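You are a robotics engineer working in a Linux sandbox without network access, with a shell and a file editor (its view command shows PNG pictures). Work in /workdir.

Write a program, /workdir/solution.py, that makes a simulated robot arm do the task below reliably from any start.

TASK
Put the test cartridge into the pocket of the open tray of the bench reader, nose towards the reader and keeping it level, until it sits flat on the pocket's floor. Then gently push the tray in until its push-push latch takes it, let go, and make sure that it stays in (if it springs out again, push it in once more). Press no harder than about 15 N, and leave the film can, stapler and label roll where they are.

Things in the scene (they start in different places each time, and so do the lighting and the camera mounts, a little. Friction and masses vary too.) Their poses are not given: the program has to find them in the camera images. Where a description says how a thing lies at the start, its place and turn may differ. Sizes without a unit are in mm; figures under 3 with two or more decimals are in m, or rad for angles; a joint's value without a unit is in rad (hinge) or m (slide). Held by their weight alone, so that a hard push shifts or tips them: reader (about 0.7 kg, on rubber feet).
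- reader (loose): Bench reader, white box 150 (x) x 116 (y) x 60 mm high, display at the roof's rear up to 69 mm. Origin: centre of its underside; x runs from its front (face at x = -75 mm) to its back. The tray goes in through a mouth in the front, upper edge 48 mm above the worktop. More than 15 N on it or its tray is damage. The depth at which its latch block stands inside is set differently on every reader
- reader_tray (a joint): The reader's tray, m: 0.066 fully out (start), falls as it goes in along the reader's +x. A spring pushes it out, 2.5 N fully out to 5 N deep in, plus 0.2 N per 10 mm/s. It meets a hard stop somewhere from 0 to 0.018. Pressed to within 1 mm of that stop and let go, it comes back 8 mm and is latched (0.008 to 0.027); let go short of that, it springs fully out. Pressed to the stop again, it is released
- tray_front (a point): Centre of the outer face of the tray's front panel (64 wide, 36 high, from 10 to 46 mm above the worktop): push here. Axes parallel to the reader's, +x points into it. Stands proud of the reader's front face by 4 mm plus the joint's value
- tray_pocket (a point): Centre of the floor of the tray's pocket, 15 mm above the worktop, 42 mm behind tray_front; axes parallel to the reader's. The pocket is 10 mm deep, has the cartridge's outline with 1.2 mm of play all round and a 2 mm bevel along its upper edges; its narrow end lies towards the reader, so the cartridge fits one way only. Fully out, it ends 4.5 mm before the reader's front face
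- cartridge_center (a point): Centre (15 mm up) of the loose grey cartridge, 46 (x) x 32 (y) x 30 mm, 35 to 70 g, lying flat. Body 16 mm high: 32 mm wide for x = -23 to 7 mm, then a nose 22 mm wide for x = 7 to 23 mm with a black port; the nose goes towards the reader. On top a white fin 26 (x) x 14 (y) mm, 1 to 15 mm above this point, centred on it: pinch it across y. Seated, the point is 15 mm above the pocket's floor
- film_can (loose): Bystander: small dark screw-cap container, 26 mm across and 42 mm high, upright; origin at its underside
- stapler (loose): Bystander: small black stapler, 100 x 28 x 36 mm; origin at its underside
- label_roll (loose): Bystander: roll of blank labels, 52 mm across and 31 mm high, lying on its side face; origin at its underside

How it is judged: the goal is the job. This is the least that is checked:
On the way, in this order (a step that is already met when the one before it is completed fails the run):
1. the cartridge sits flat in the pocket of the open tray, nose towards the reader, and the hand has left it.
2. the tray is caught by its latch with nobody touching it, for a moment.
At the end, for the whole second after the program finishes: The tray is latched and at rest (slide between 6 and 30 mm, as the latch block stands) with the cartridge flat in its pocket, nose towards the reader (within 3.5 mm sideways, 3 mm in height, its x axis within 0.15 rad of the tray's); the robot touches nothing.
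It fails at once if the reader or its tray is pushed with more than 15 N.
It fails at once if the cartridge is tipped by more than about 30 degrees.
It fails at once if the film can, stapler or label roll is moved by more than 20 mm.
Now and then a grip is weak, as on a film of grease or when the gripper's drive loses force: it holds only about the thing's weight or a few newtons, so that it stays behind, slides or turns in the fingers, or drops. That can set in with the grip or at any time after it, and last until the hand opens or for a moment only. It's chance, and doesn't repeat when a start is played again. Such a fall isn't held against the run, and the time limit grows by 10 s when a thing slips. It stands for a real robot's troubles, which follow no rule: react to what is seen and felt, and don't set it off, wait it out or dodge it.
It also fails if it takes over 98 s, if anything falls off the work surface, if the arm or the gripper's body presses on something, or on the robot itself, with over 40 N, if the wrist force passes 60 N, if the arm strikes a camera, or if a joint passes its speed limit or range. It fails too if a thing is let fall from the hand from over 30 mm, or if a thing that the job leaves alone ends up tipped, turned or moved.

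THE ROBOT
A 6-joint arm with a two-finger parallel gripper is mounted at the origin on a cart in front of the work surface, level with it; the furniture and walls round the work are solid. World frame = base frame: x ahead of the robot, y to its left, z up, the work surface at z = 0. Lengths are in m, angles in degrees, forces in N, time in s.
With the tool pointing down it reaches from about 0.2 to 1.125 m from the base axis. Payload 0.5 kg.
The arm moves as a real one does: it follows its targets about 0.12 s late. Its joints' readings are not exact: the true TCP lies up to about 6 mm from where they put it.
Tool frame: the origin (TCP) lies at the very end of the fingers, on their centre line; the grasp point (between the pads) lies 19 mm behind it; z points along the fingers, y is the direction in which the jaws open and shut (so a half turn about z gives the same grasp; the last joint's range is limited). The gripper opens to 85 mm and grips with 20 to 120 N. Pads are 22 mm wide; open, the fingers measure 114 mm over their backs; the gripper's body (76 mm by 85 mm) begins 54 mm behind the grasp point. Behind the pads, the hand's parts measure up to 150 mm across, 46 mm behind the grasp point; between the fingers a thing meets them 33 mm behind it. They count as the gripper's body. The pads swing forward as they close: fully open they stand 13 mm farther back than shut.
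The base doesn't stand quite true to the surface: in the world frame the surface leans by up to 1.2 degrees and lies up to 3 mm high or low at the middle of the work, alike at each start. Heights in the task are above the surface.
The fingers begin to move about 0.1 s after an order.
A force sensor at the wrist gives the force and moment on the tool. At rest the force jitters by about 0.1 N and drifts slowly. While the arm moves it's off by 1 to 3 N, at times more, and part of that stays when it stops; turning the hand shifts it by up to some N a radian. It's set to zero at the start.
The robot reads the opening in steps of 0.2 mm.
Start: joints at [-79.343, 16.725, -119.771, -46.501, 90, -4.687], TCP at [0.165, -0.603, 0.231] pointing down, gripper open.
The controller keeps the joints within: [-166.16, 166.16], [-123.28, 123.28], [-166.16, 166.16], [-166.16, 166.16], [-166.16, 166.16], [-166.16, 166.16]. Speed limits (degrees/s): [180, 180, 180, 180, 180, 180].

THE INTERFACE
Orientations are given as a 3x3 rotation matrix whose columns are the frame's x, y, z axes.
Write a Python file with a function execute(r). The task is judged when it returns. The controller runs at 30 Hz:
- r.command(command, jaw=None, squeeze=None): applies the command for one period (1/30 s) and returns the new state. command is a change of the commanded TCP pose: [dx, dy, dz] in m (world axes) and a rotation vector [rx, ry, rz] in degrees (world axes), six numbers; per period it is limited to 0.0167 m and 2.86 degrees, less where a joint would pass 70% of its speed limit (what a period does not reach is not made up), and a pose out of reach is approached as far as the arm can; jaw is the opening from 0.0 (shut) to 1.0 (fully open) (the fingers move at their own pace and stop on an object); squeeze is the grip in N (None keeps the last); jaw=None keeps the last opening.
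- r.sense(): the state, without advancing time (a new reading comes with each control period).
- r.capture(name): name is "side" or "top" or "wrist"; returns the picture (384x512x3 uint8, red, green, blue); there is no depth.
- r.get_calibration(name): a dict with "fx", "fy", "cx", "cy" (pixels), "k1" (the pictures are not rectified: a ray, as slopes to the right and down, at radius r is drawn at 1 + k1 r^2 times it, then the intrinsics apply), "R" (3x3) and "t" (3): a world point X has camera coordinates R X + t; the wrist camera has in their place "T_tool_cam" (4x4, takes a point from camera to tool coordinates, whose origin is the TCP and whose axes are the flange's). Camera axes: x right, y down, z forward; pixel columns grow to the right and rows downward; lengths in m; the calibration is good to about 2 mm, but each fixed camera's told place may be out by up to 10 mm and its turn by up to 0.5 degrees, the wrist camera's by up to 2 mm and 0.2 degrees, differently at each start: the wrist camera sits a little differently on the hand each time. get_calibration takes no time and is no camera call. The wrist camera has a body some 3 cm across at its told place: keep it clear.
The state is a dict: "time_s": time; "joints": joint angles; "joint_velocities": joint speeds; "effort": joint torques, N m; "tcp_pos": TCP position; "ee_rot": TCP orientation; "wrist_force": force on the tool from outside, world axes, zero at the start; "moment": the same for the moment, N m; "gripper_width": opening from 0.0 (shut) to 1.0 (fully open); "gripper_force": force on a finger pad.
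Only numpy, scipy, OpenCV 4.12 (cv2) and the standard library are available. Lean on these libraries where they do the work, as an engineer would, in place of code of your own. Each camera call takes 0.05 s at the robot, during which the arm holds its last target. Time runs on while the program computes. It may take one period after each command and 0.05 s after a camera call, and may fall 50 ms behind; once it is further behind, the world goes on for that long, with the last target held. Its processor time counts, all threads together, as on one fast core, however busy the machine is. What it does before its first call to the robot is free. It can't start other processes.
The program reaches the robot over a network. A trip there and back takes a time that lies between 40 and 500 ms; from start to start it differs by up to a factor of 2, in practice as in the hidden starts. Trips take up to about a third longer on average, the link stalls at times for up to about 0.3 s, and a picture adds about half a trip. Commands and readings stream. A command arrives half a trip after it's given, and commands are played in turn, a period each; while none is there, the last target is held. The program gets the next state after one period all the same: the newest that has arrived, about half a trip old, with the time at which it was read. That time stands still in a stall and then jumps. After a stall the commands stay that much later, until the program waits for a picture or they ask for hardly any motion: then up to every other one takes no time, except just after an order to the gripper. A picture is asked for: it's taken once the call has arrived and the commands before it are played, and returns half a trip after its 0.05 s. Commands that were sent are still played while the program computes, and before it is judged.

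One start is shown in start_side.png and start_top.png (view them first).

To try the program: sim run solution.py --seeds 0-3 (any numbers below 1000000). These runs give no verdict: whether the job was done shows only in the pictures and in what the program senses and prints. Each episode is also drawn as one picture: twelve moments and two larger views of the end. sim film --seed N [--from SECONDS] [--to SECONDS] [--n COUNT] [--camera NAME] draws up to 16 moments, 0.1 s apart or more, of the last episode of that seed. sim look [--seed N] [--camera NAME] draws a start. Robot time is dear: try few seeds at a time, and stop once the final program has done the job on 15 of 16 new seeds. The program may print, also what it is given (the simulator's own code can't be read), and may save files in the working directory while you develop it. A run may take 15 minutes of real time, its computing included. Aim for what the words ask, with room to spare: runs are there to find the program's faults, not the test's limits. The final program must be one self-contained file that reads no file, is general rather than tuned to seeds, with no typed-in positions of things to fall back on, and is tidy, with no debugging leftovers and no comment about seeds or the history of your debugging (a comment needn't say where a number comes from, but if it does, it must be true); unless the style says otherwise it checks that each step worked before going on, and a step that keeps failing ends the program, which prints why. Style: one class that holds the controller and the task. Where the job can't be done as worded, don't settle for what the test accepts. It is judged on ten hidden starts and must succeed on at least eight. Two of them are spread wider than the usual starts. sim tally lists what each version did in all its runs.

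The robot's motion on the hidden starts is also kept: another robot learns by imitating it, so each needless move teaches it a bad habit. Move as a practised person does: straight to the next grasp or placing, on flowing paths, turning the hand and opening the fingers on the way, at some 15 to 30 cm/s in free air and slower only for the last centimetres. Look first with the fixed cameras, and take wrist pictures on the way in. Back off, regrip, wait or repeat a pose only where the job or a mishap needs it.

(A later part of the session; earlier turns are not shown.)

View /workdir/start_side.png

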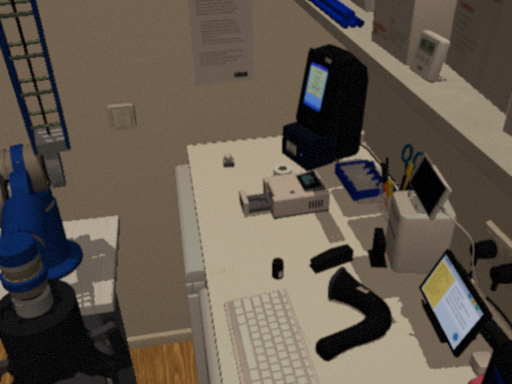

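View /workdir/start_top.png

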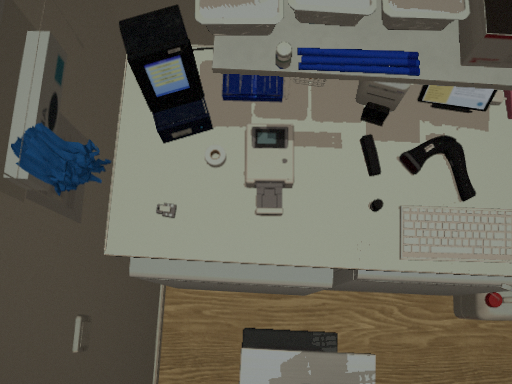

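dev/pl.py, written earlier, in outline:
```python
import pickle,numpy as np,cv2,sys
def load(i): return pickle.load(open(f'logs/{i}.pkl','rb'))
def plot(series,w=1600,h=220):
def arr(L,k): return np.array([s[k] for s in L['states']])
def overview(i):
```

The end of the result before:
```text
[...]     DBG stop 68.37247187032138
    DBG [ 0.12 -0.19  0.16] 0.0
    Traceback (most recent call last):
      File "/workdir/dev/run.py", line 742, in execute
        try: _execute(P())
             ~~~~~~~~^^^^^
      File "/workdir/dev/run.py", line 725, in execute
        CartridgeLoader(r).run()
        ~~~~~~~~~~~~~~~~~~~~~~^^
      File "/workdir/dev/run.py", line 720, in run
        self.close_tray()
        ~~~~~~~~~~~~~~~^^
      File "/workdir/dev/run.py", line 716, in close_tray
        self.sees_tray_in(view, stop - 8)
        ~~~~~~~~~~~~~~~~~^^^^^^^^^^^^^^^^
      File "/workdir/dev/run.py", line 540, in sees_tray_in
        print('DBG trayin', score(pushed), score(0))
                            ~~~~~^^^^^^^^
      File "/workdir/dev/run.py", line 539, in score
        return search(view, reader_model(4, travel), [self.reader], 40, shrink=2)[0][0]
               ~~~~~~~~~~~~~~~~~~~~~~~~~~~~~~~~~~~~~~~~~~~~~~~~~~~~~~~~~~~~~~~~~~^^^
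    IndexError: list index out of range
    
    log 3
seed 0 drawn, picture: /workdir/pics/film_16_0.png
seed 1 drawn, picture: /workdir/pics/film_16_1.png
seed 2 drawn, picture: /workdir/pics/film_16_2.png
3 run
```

```bash
cd /workdir/dev; cat >> pl.py <<'E'
def pushplot(i,yaw,t0=None):
    L=load(i); t=arr(L,'time_s'); p=arr(L,'tcp_pos')*1e3; F=arr(L,'wrist_force'); w=arr(L,'gripper_width')*85
    k=np.flatnonzero(w>20)[-1]; a=np.radians(yaw); R=np.array([[np.cos(a),-np.sin(a),0],[np.sin(a),np.cos(a),0],[0,0,1]])
    F=(F-F[k-3])@R*[-1,1,1]; p=(p-p[k])@R
    return plot([('push,Fy,Fz',t[k:],F[k:]),('2*pad',t[k:],2*arr(L,'gripper_force')[k:]),('x',t[k:],p[k:,0]),('z',t[k:],np.minimum(p[k:,2],-27))],h=170)
E
python3 -c "
from pl import *
cv2.imwrite('m.png',np.vstack([pushplot(2,-13.8),pushplot(3,-11.8),pushplot(4,11.7)])); cv2.imwrite('m2.png',pics([2,3,4]))"
```

View /workdir/dev/m.png

View /workdir/dev/m2.png

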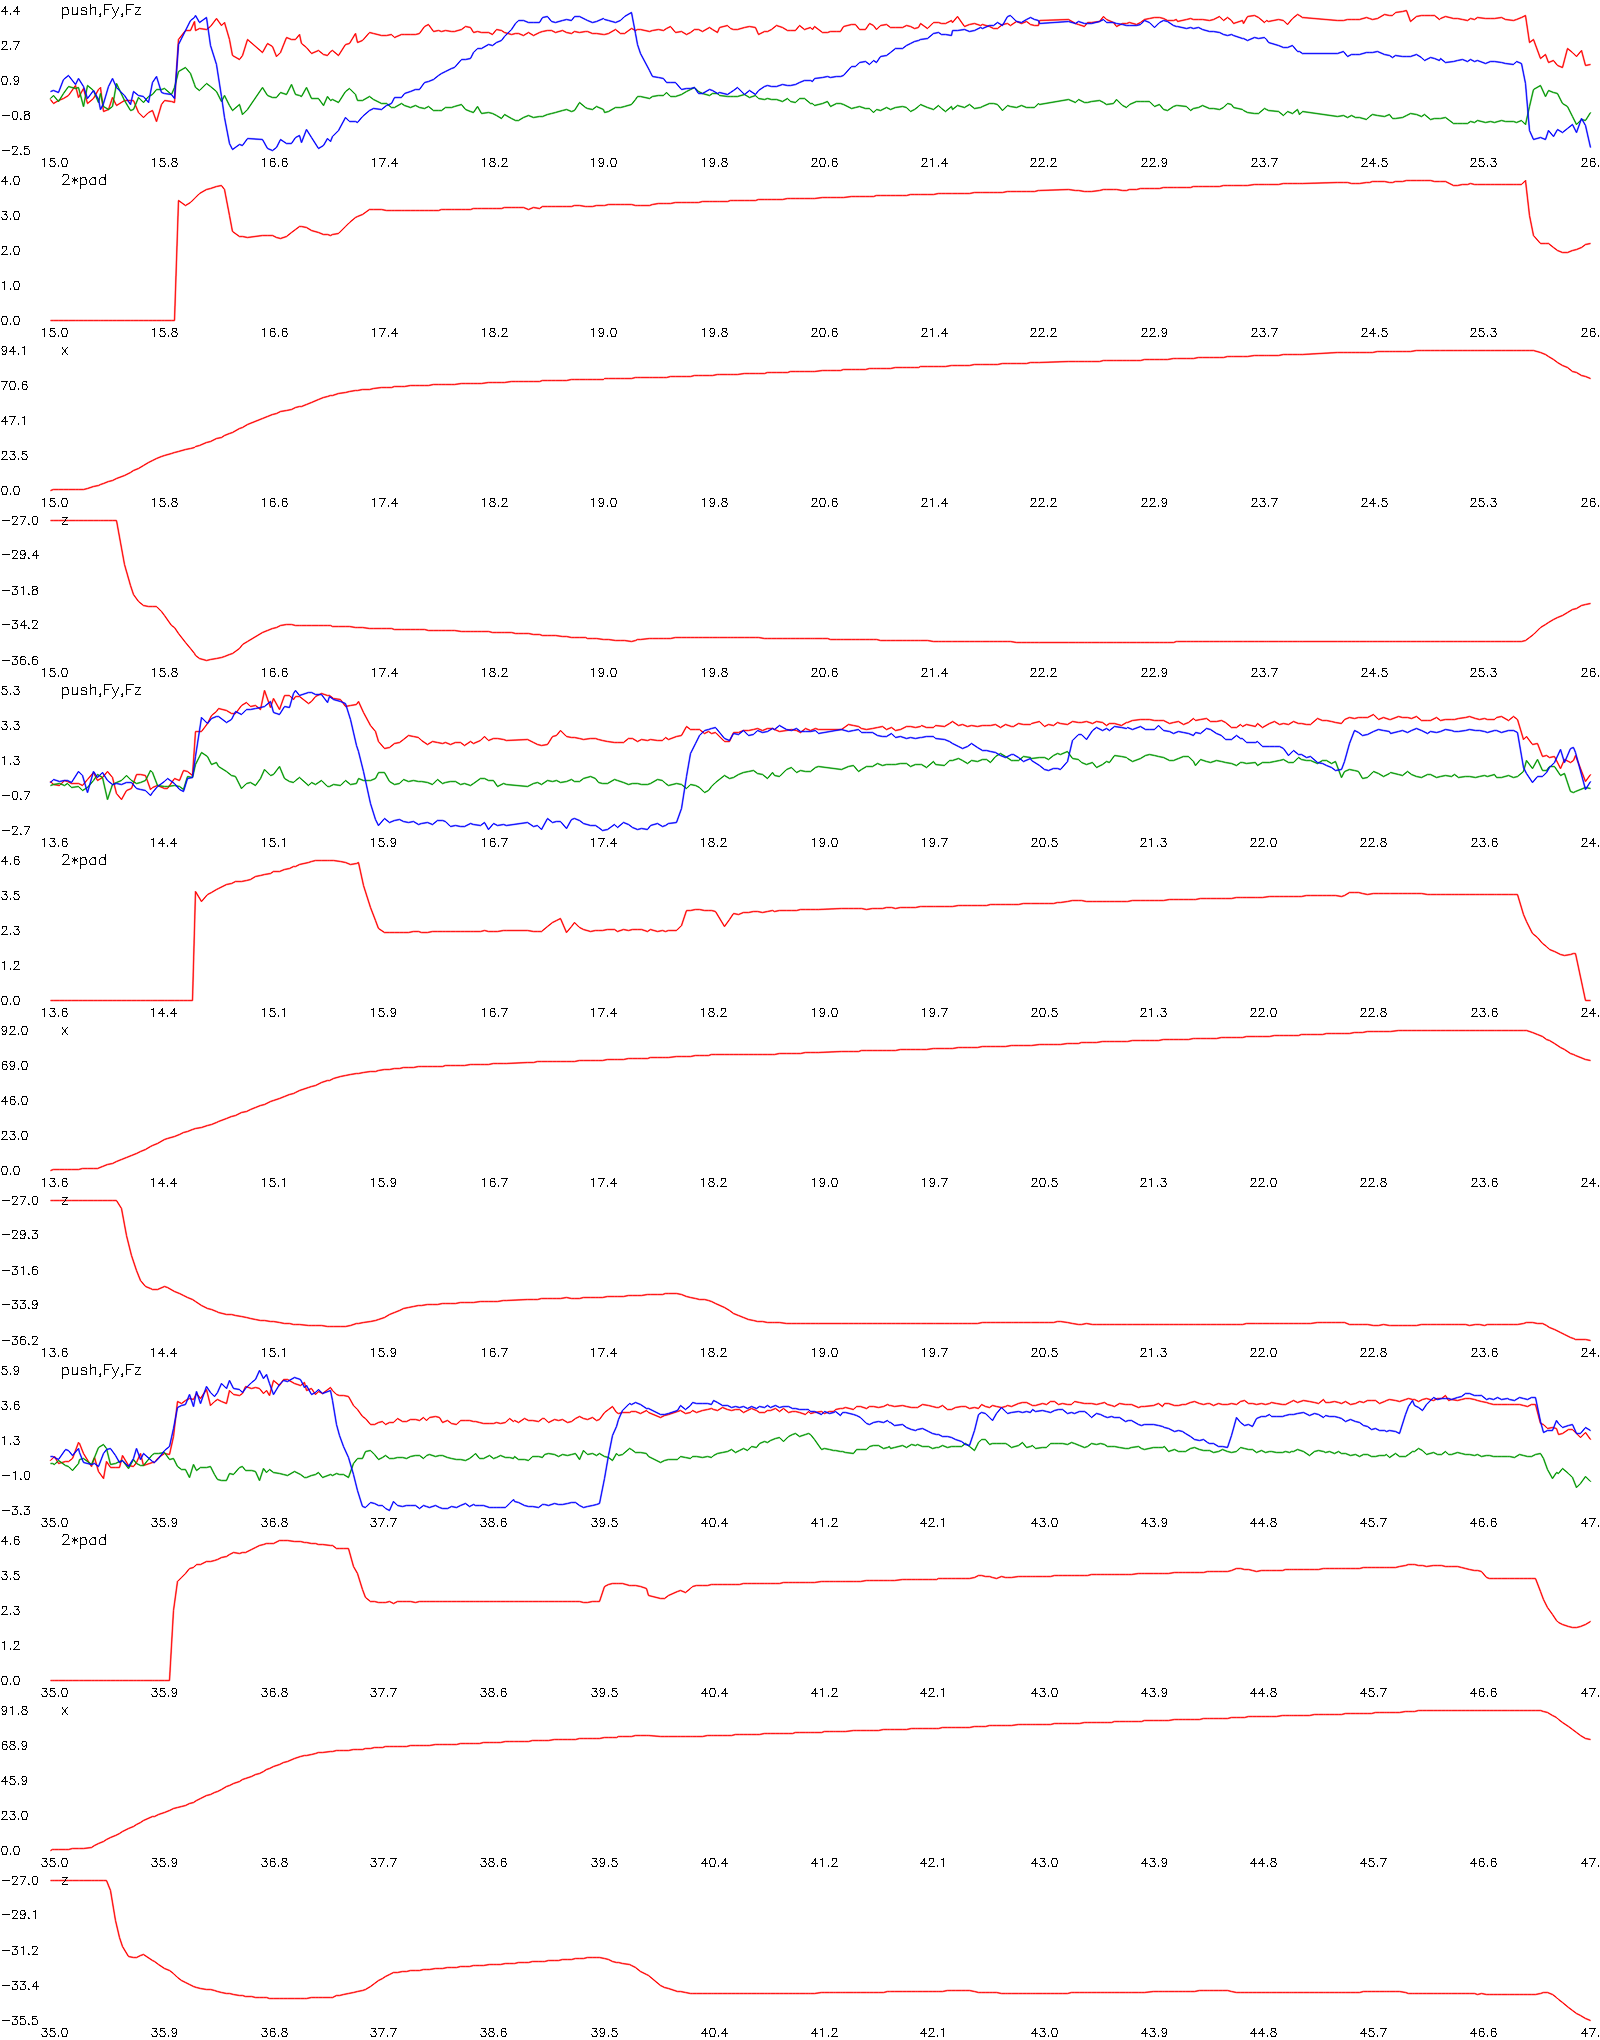

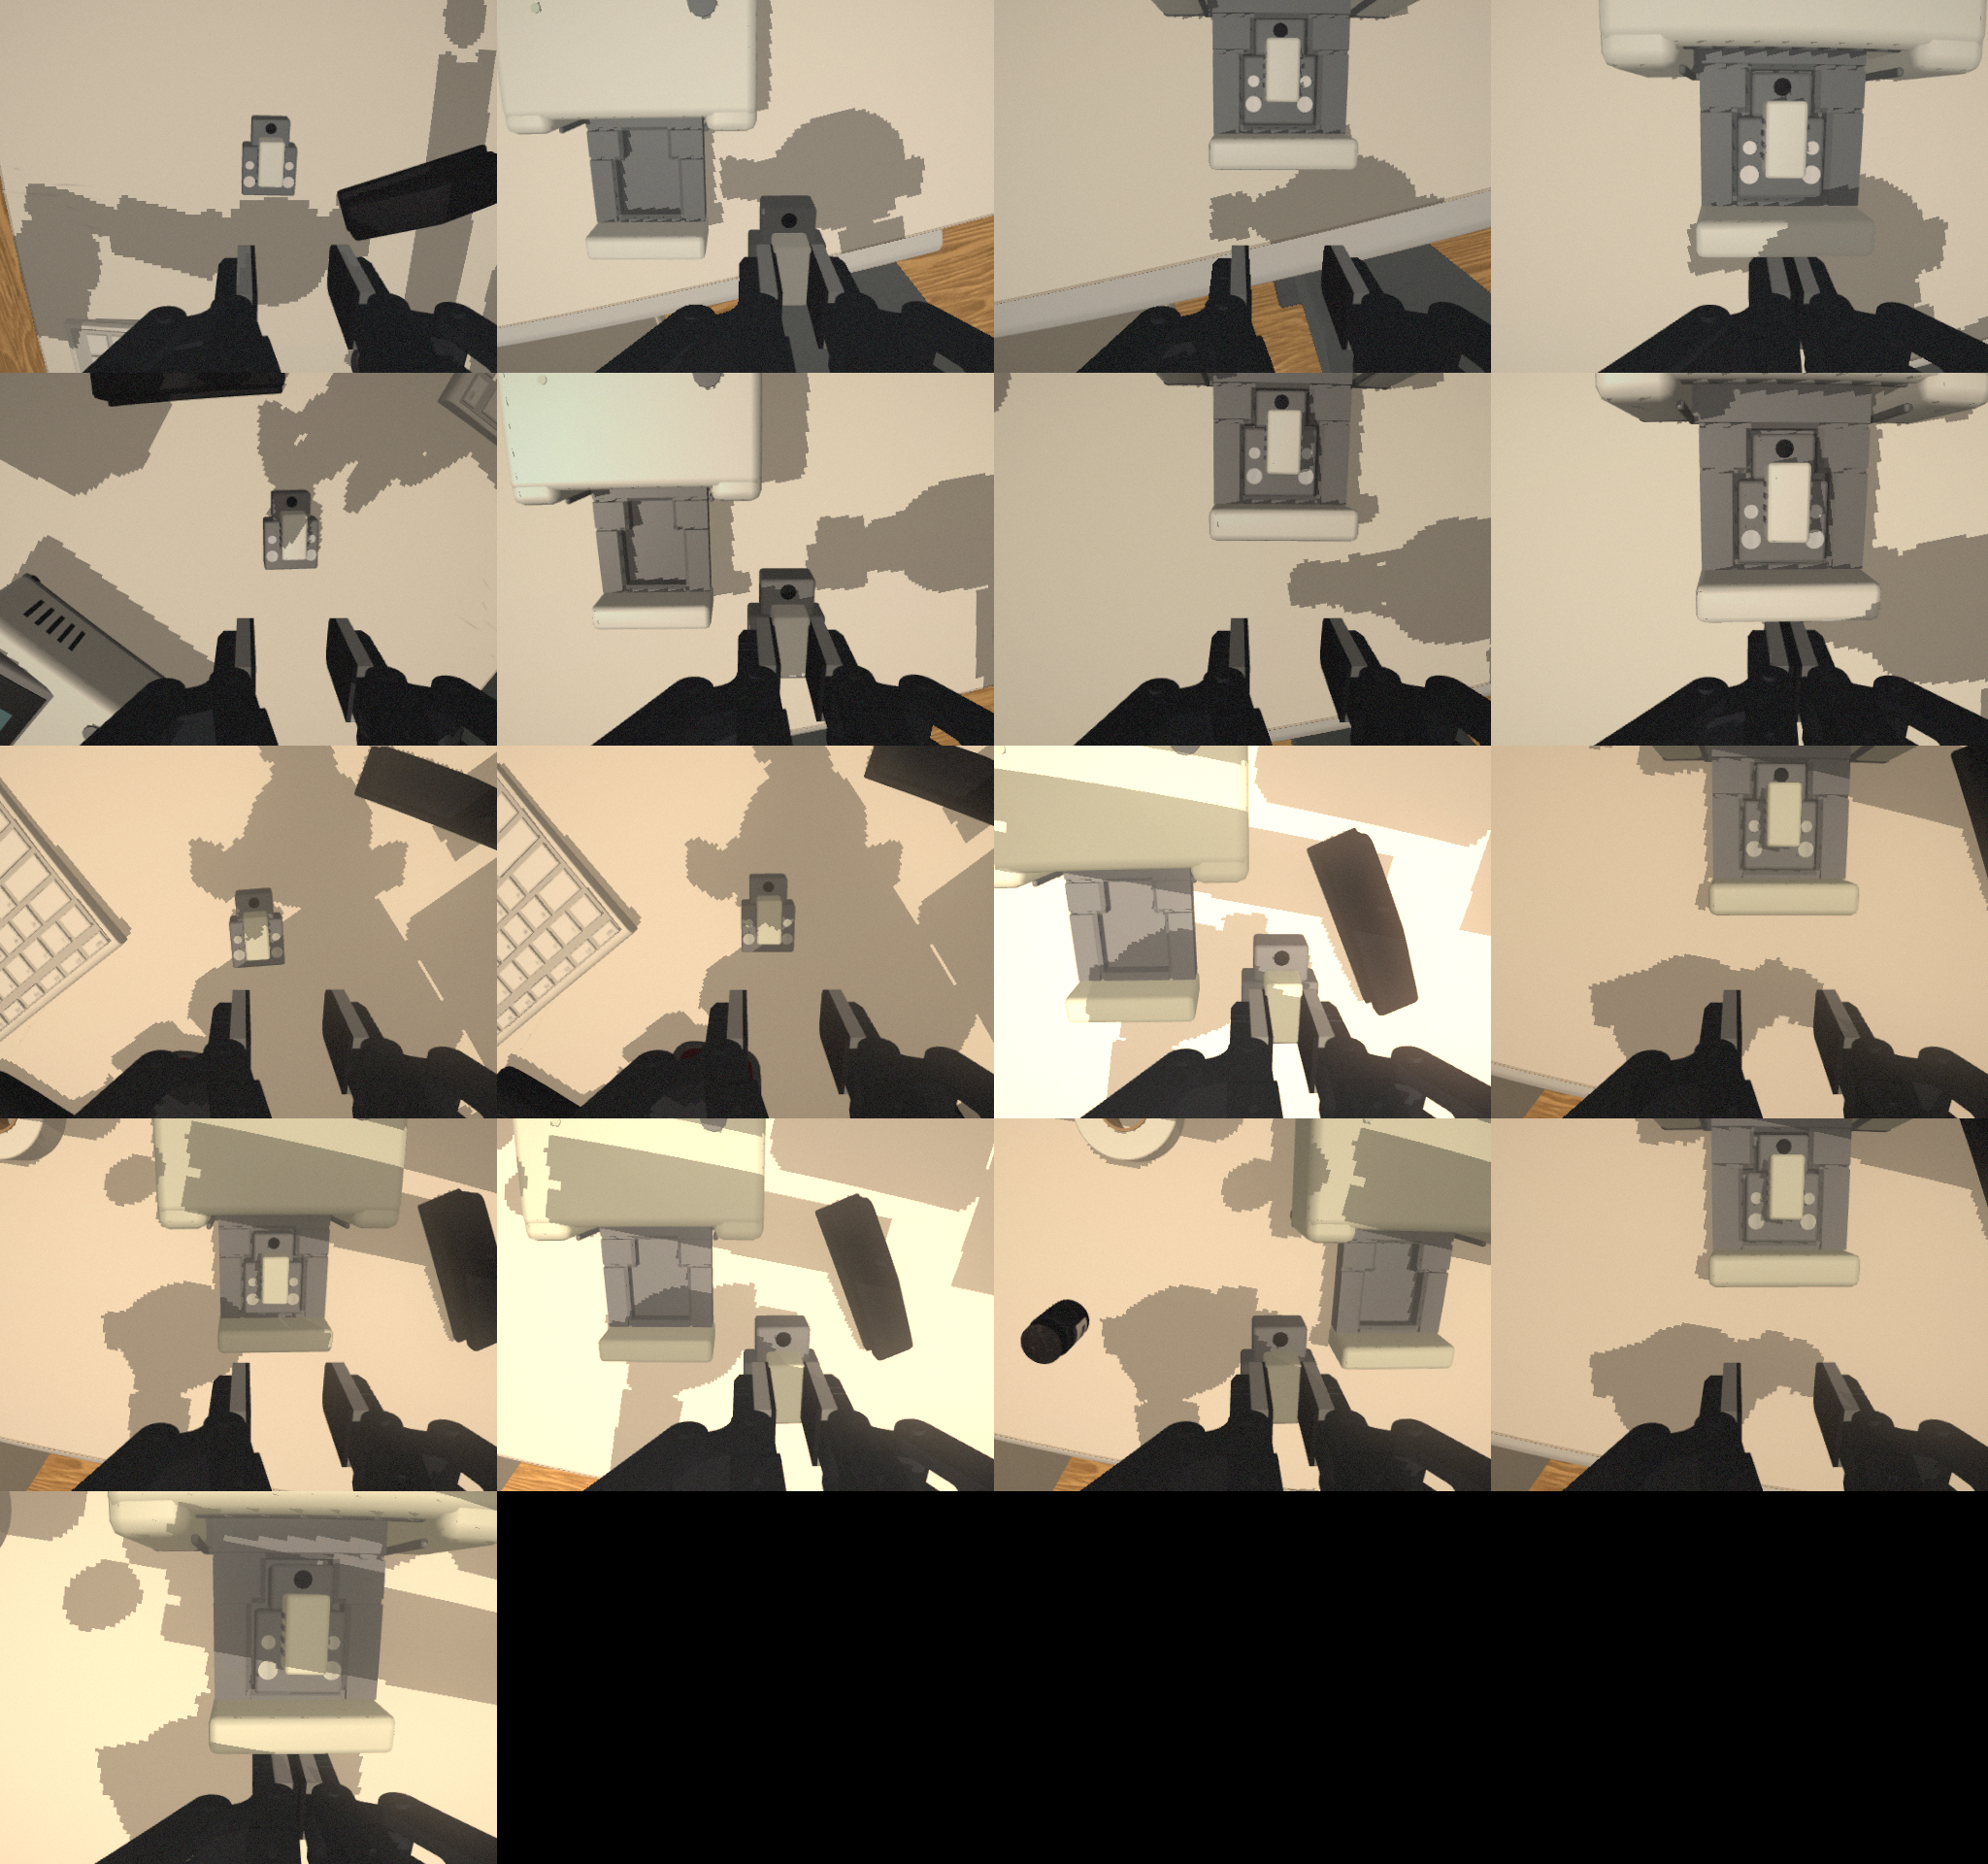

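```bash
cd /workdir/dev; cat > kin.py <<'E'
from pl import *
from scipy.optimize import least_squares
from scipy.spatial.transform import Rotation as Rot
np.set_printoptions(suppress=True,precision=3,linewidth=160)
def fk(q,P):
    q=np.radians(q); h,a,b,c,d,off=P[:6]; t2=q[...,1]; t3=t2-q[...,2]; t4=t3+q[...,3]
    r=a*np.sin(t2)+b*np.sin(t3)+c*np.sin(t4)+d*np.cos(t4)*np.sin(q[...,4])+P[6]; z=h+a*np.cos(t2)+b*np.cos(t3)+c*np.cos(t4)-d*np.sin(t4)*np.sin(q[...,4])
    return r,z,np.degrees(t4)
if __name__=='__main__':
    S=pickle.load(open('survey0.pkl','rb'))[2]+load(4)['states']
    q=np.array([s['joints'] for s in S]); p=np.array([s['tcp_pos'] for s in S])*1e3
    rr=p[:,0]*np.cos(np.radians(q[:,0]))+p[:,1]*np.sin(np.radians(q[:,0]))
    f=least_squares(lambda P:np.r_[fk(q,P)[0]-rr,fk(q,P)[1]-p[:,2]],[300,500,500,200,250,0,0]); P=f.x; print(P,np.std(f.fun)); np.save('P.npy',P)
    for r0 in (360,420,500,560):
        s=least_squares(lambda x:np.array(fk(np.r_[0,x,90],P))-[r0,28,85],[30,-150,-90]).x
        J=np.array([(np.array(fk(np.r_[0,s+1e-3*e,90],P))-np.array(fk(np.r_[0,s,90],P)))/1e-3 for e in np.eye(3)]).T
        print(r0,s,'\n',np.linalg.inv(J)[:,:2].T,'\n',J[:2])
    ims=[]
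    for i in (2,3,4):
        L=load(i); t=arr(L,'time_s'); w=arr(L,'gripper_width')*85; k=np.flatnonzero(w>20)[-1]; v=arr(L,'joint_velocities')
        ims.append(plot([('v j2 j3 j4',t[k:],np.clip(v[k:,1:4],-1,1.5)),('z',t[k:],np.minimum(arr(L,'tcp_pos')[k:,2]*1e3,30))],h=250))
    cv2.imwrite('m.png',np.vstack(ims))
    L=load(4); t=arr(L,'time_s'); p=arr(L,'tcp_pos')*1e3; C=np.cumsum(np.array(L['cmds'])[:,:3],0)*1e3+L['pics'][0][2]['tcp_pos']*1e3
    from scipy.signal import lfilter
    n=np.arange(len(t)); Cd=np.array([C[np.maximum(n-k,0)] for k in range(10,17)]).mean(0)
    cv2.imwrite('m2.png',plot([('err',n/30,np.clip(p-Cd,-5,5)),('z',n/30,np.minimum(p[:,2],120)),('F',n/30,arr(L,'wrist_force')),('w',n/30,arr(L,'gripper_width'))],w=2000,h=300))
    for nme,im,s,c,k in L['pics'][1:]: print(k/30,s['time_s'],s['tcp_pos']*1e3-C[k-1],s['joint_velocities'])
E
python3 kin.py
```

View /workdir/dev/m.png

View /workdir/dev/m2.png

```text
[ 241.87   557.43   458.91   146.59   211.54  3200.225   -0.   ] 4.2552023790323225e-08
360 [  43.982 -160.691 -119.673] 
 [[-0.13   0.132  0.262]
 [-0.282 -0.011  0.272]] 
 [[-3.733 10.733 -3.455]
 [-6.283 -0.473 -2.87 ]]
420 [  39.045 -152.98  -107.025] 
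 [[-0.047  0.126  0.173]
 [-0.221 -0.008  0.213]] 
 [[-3.733 11.289 -3.455]
 [-7.33   1.202 -2.87 ]]
500 [  37.373 -142.98   -95.353] 
 [[-0.001  0.125  0.126]
 [-0.171 -0.006  0.165]] 
 [[-3.733 11.464 -3.455]
 [-8.727  2.821 -2.87 ]]
560 [  37.892 -135.455  -88.346] 
 [[ 0.017  0.126  0.109]
 [-0.146 -0.005  0.14 ]] 
 [[-3.733 11.411 -3.455]
 [-9.774  3.799 -2.87 ]]
3.5 4.575 [-0.464 -1.317  1.553] [ 0.206  0.514  0.266  0.08   0.161 -0.055]
7.4 9.0083 [-0.291  0.046  1.006] [-0.552  0.045  0.425 -0.006 -0.021 -0.153]
11.966666666666667 14.2083 [ 0.148 -1.037  1.673] [-0.003 -0.039 -0.091 -0.289  0.032  0.1  ]
17.0 19.7667 [ 0.448 -0.323  1.992] [-0.675  0.89  -0.008 -0.205  0.153 -0.085]
18.2 21.45 [-1.034 -1.617  0.068] [ 0.718 -0.511  0.614  0.205 -0.164  0.081]
21.433333333333334 25.575 [ 0.027 -0.65   0.986] [-0.033 -0.147 -0.072  0.019 -0.032  0.004]
24.866666666666667 29.525 [ 0.231 -0.684  1.217] [-0.04  -0.012 -0.09  -0.014  0.037  0.085]
29.333333333333332 34.5167 [ 0.818 -0.308  2.007] [-0.612  0.829 -0.032 -0.285  0.009 -0.073]
42.3 47.975 [-0.988  0.023 -0.546] [-0.429  0.016 -0.02   0.059  0.237 -0.037]
```

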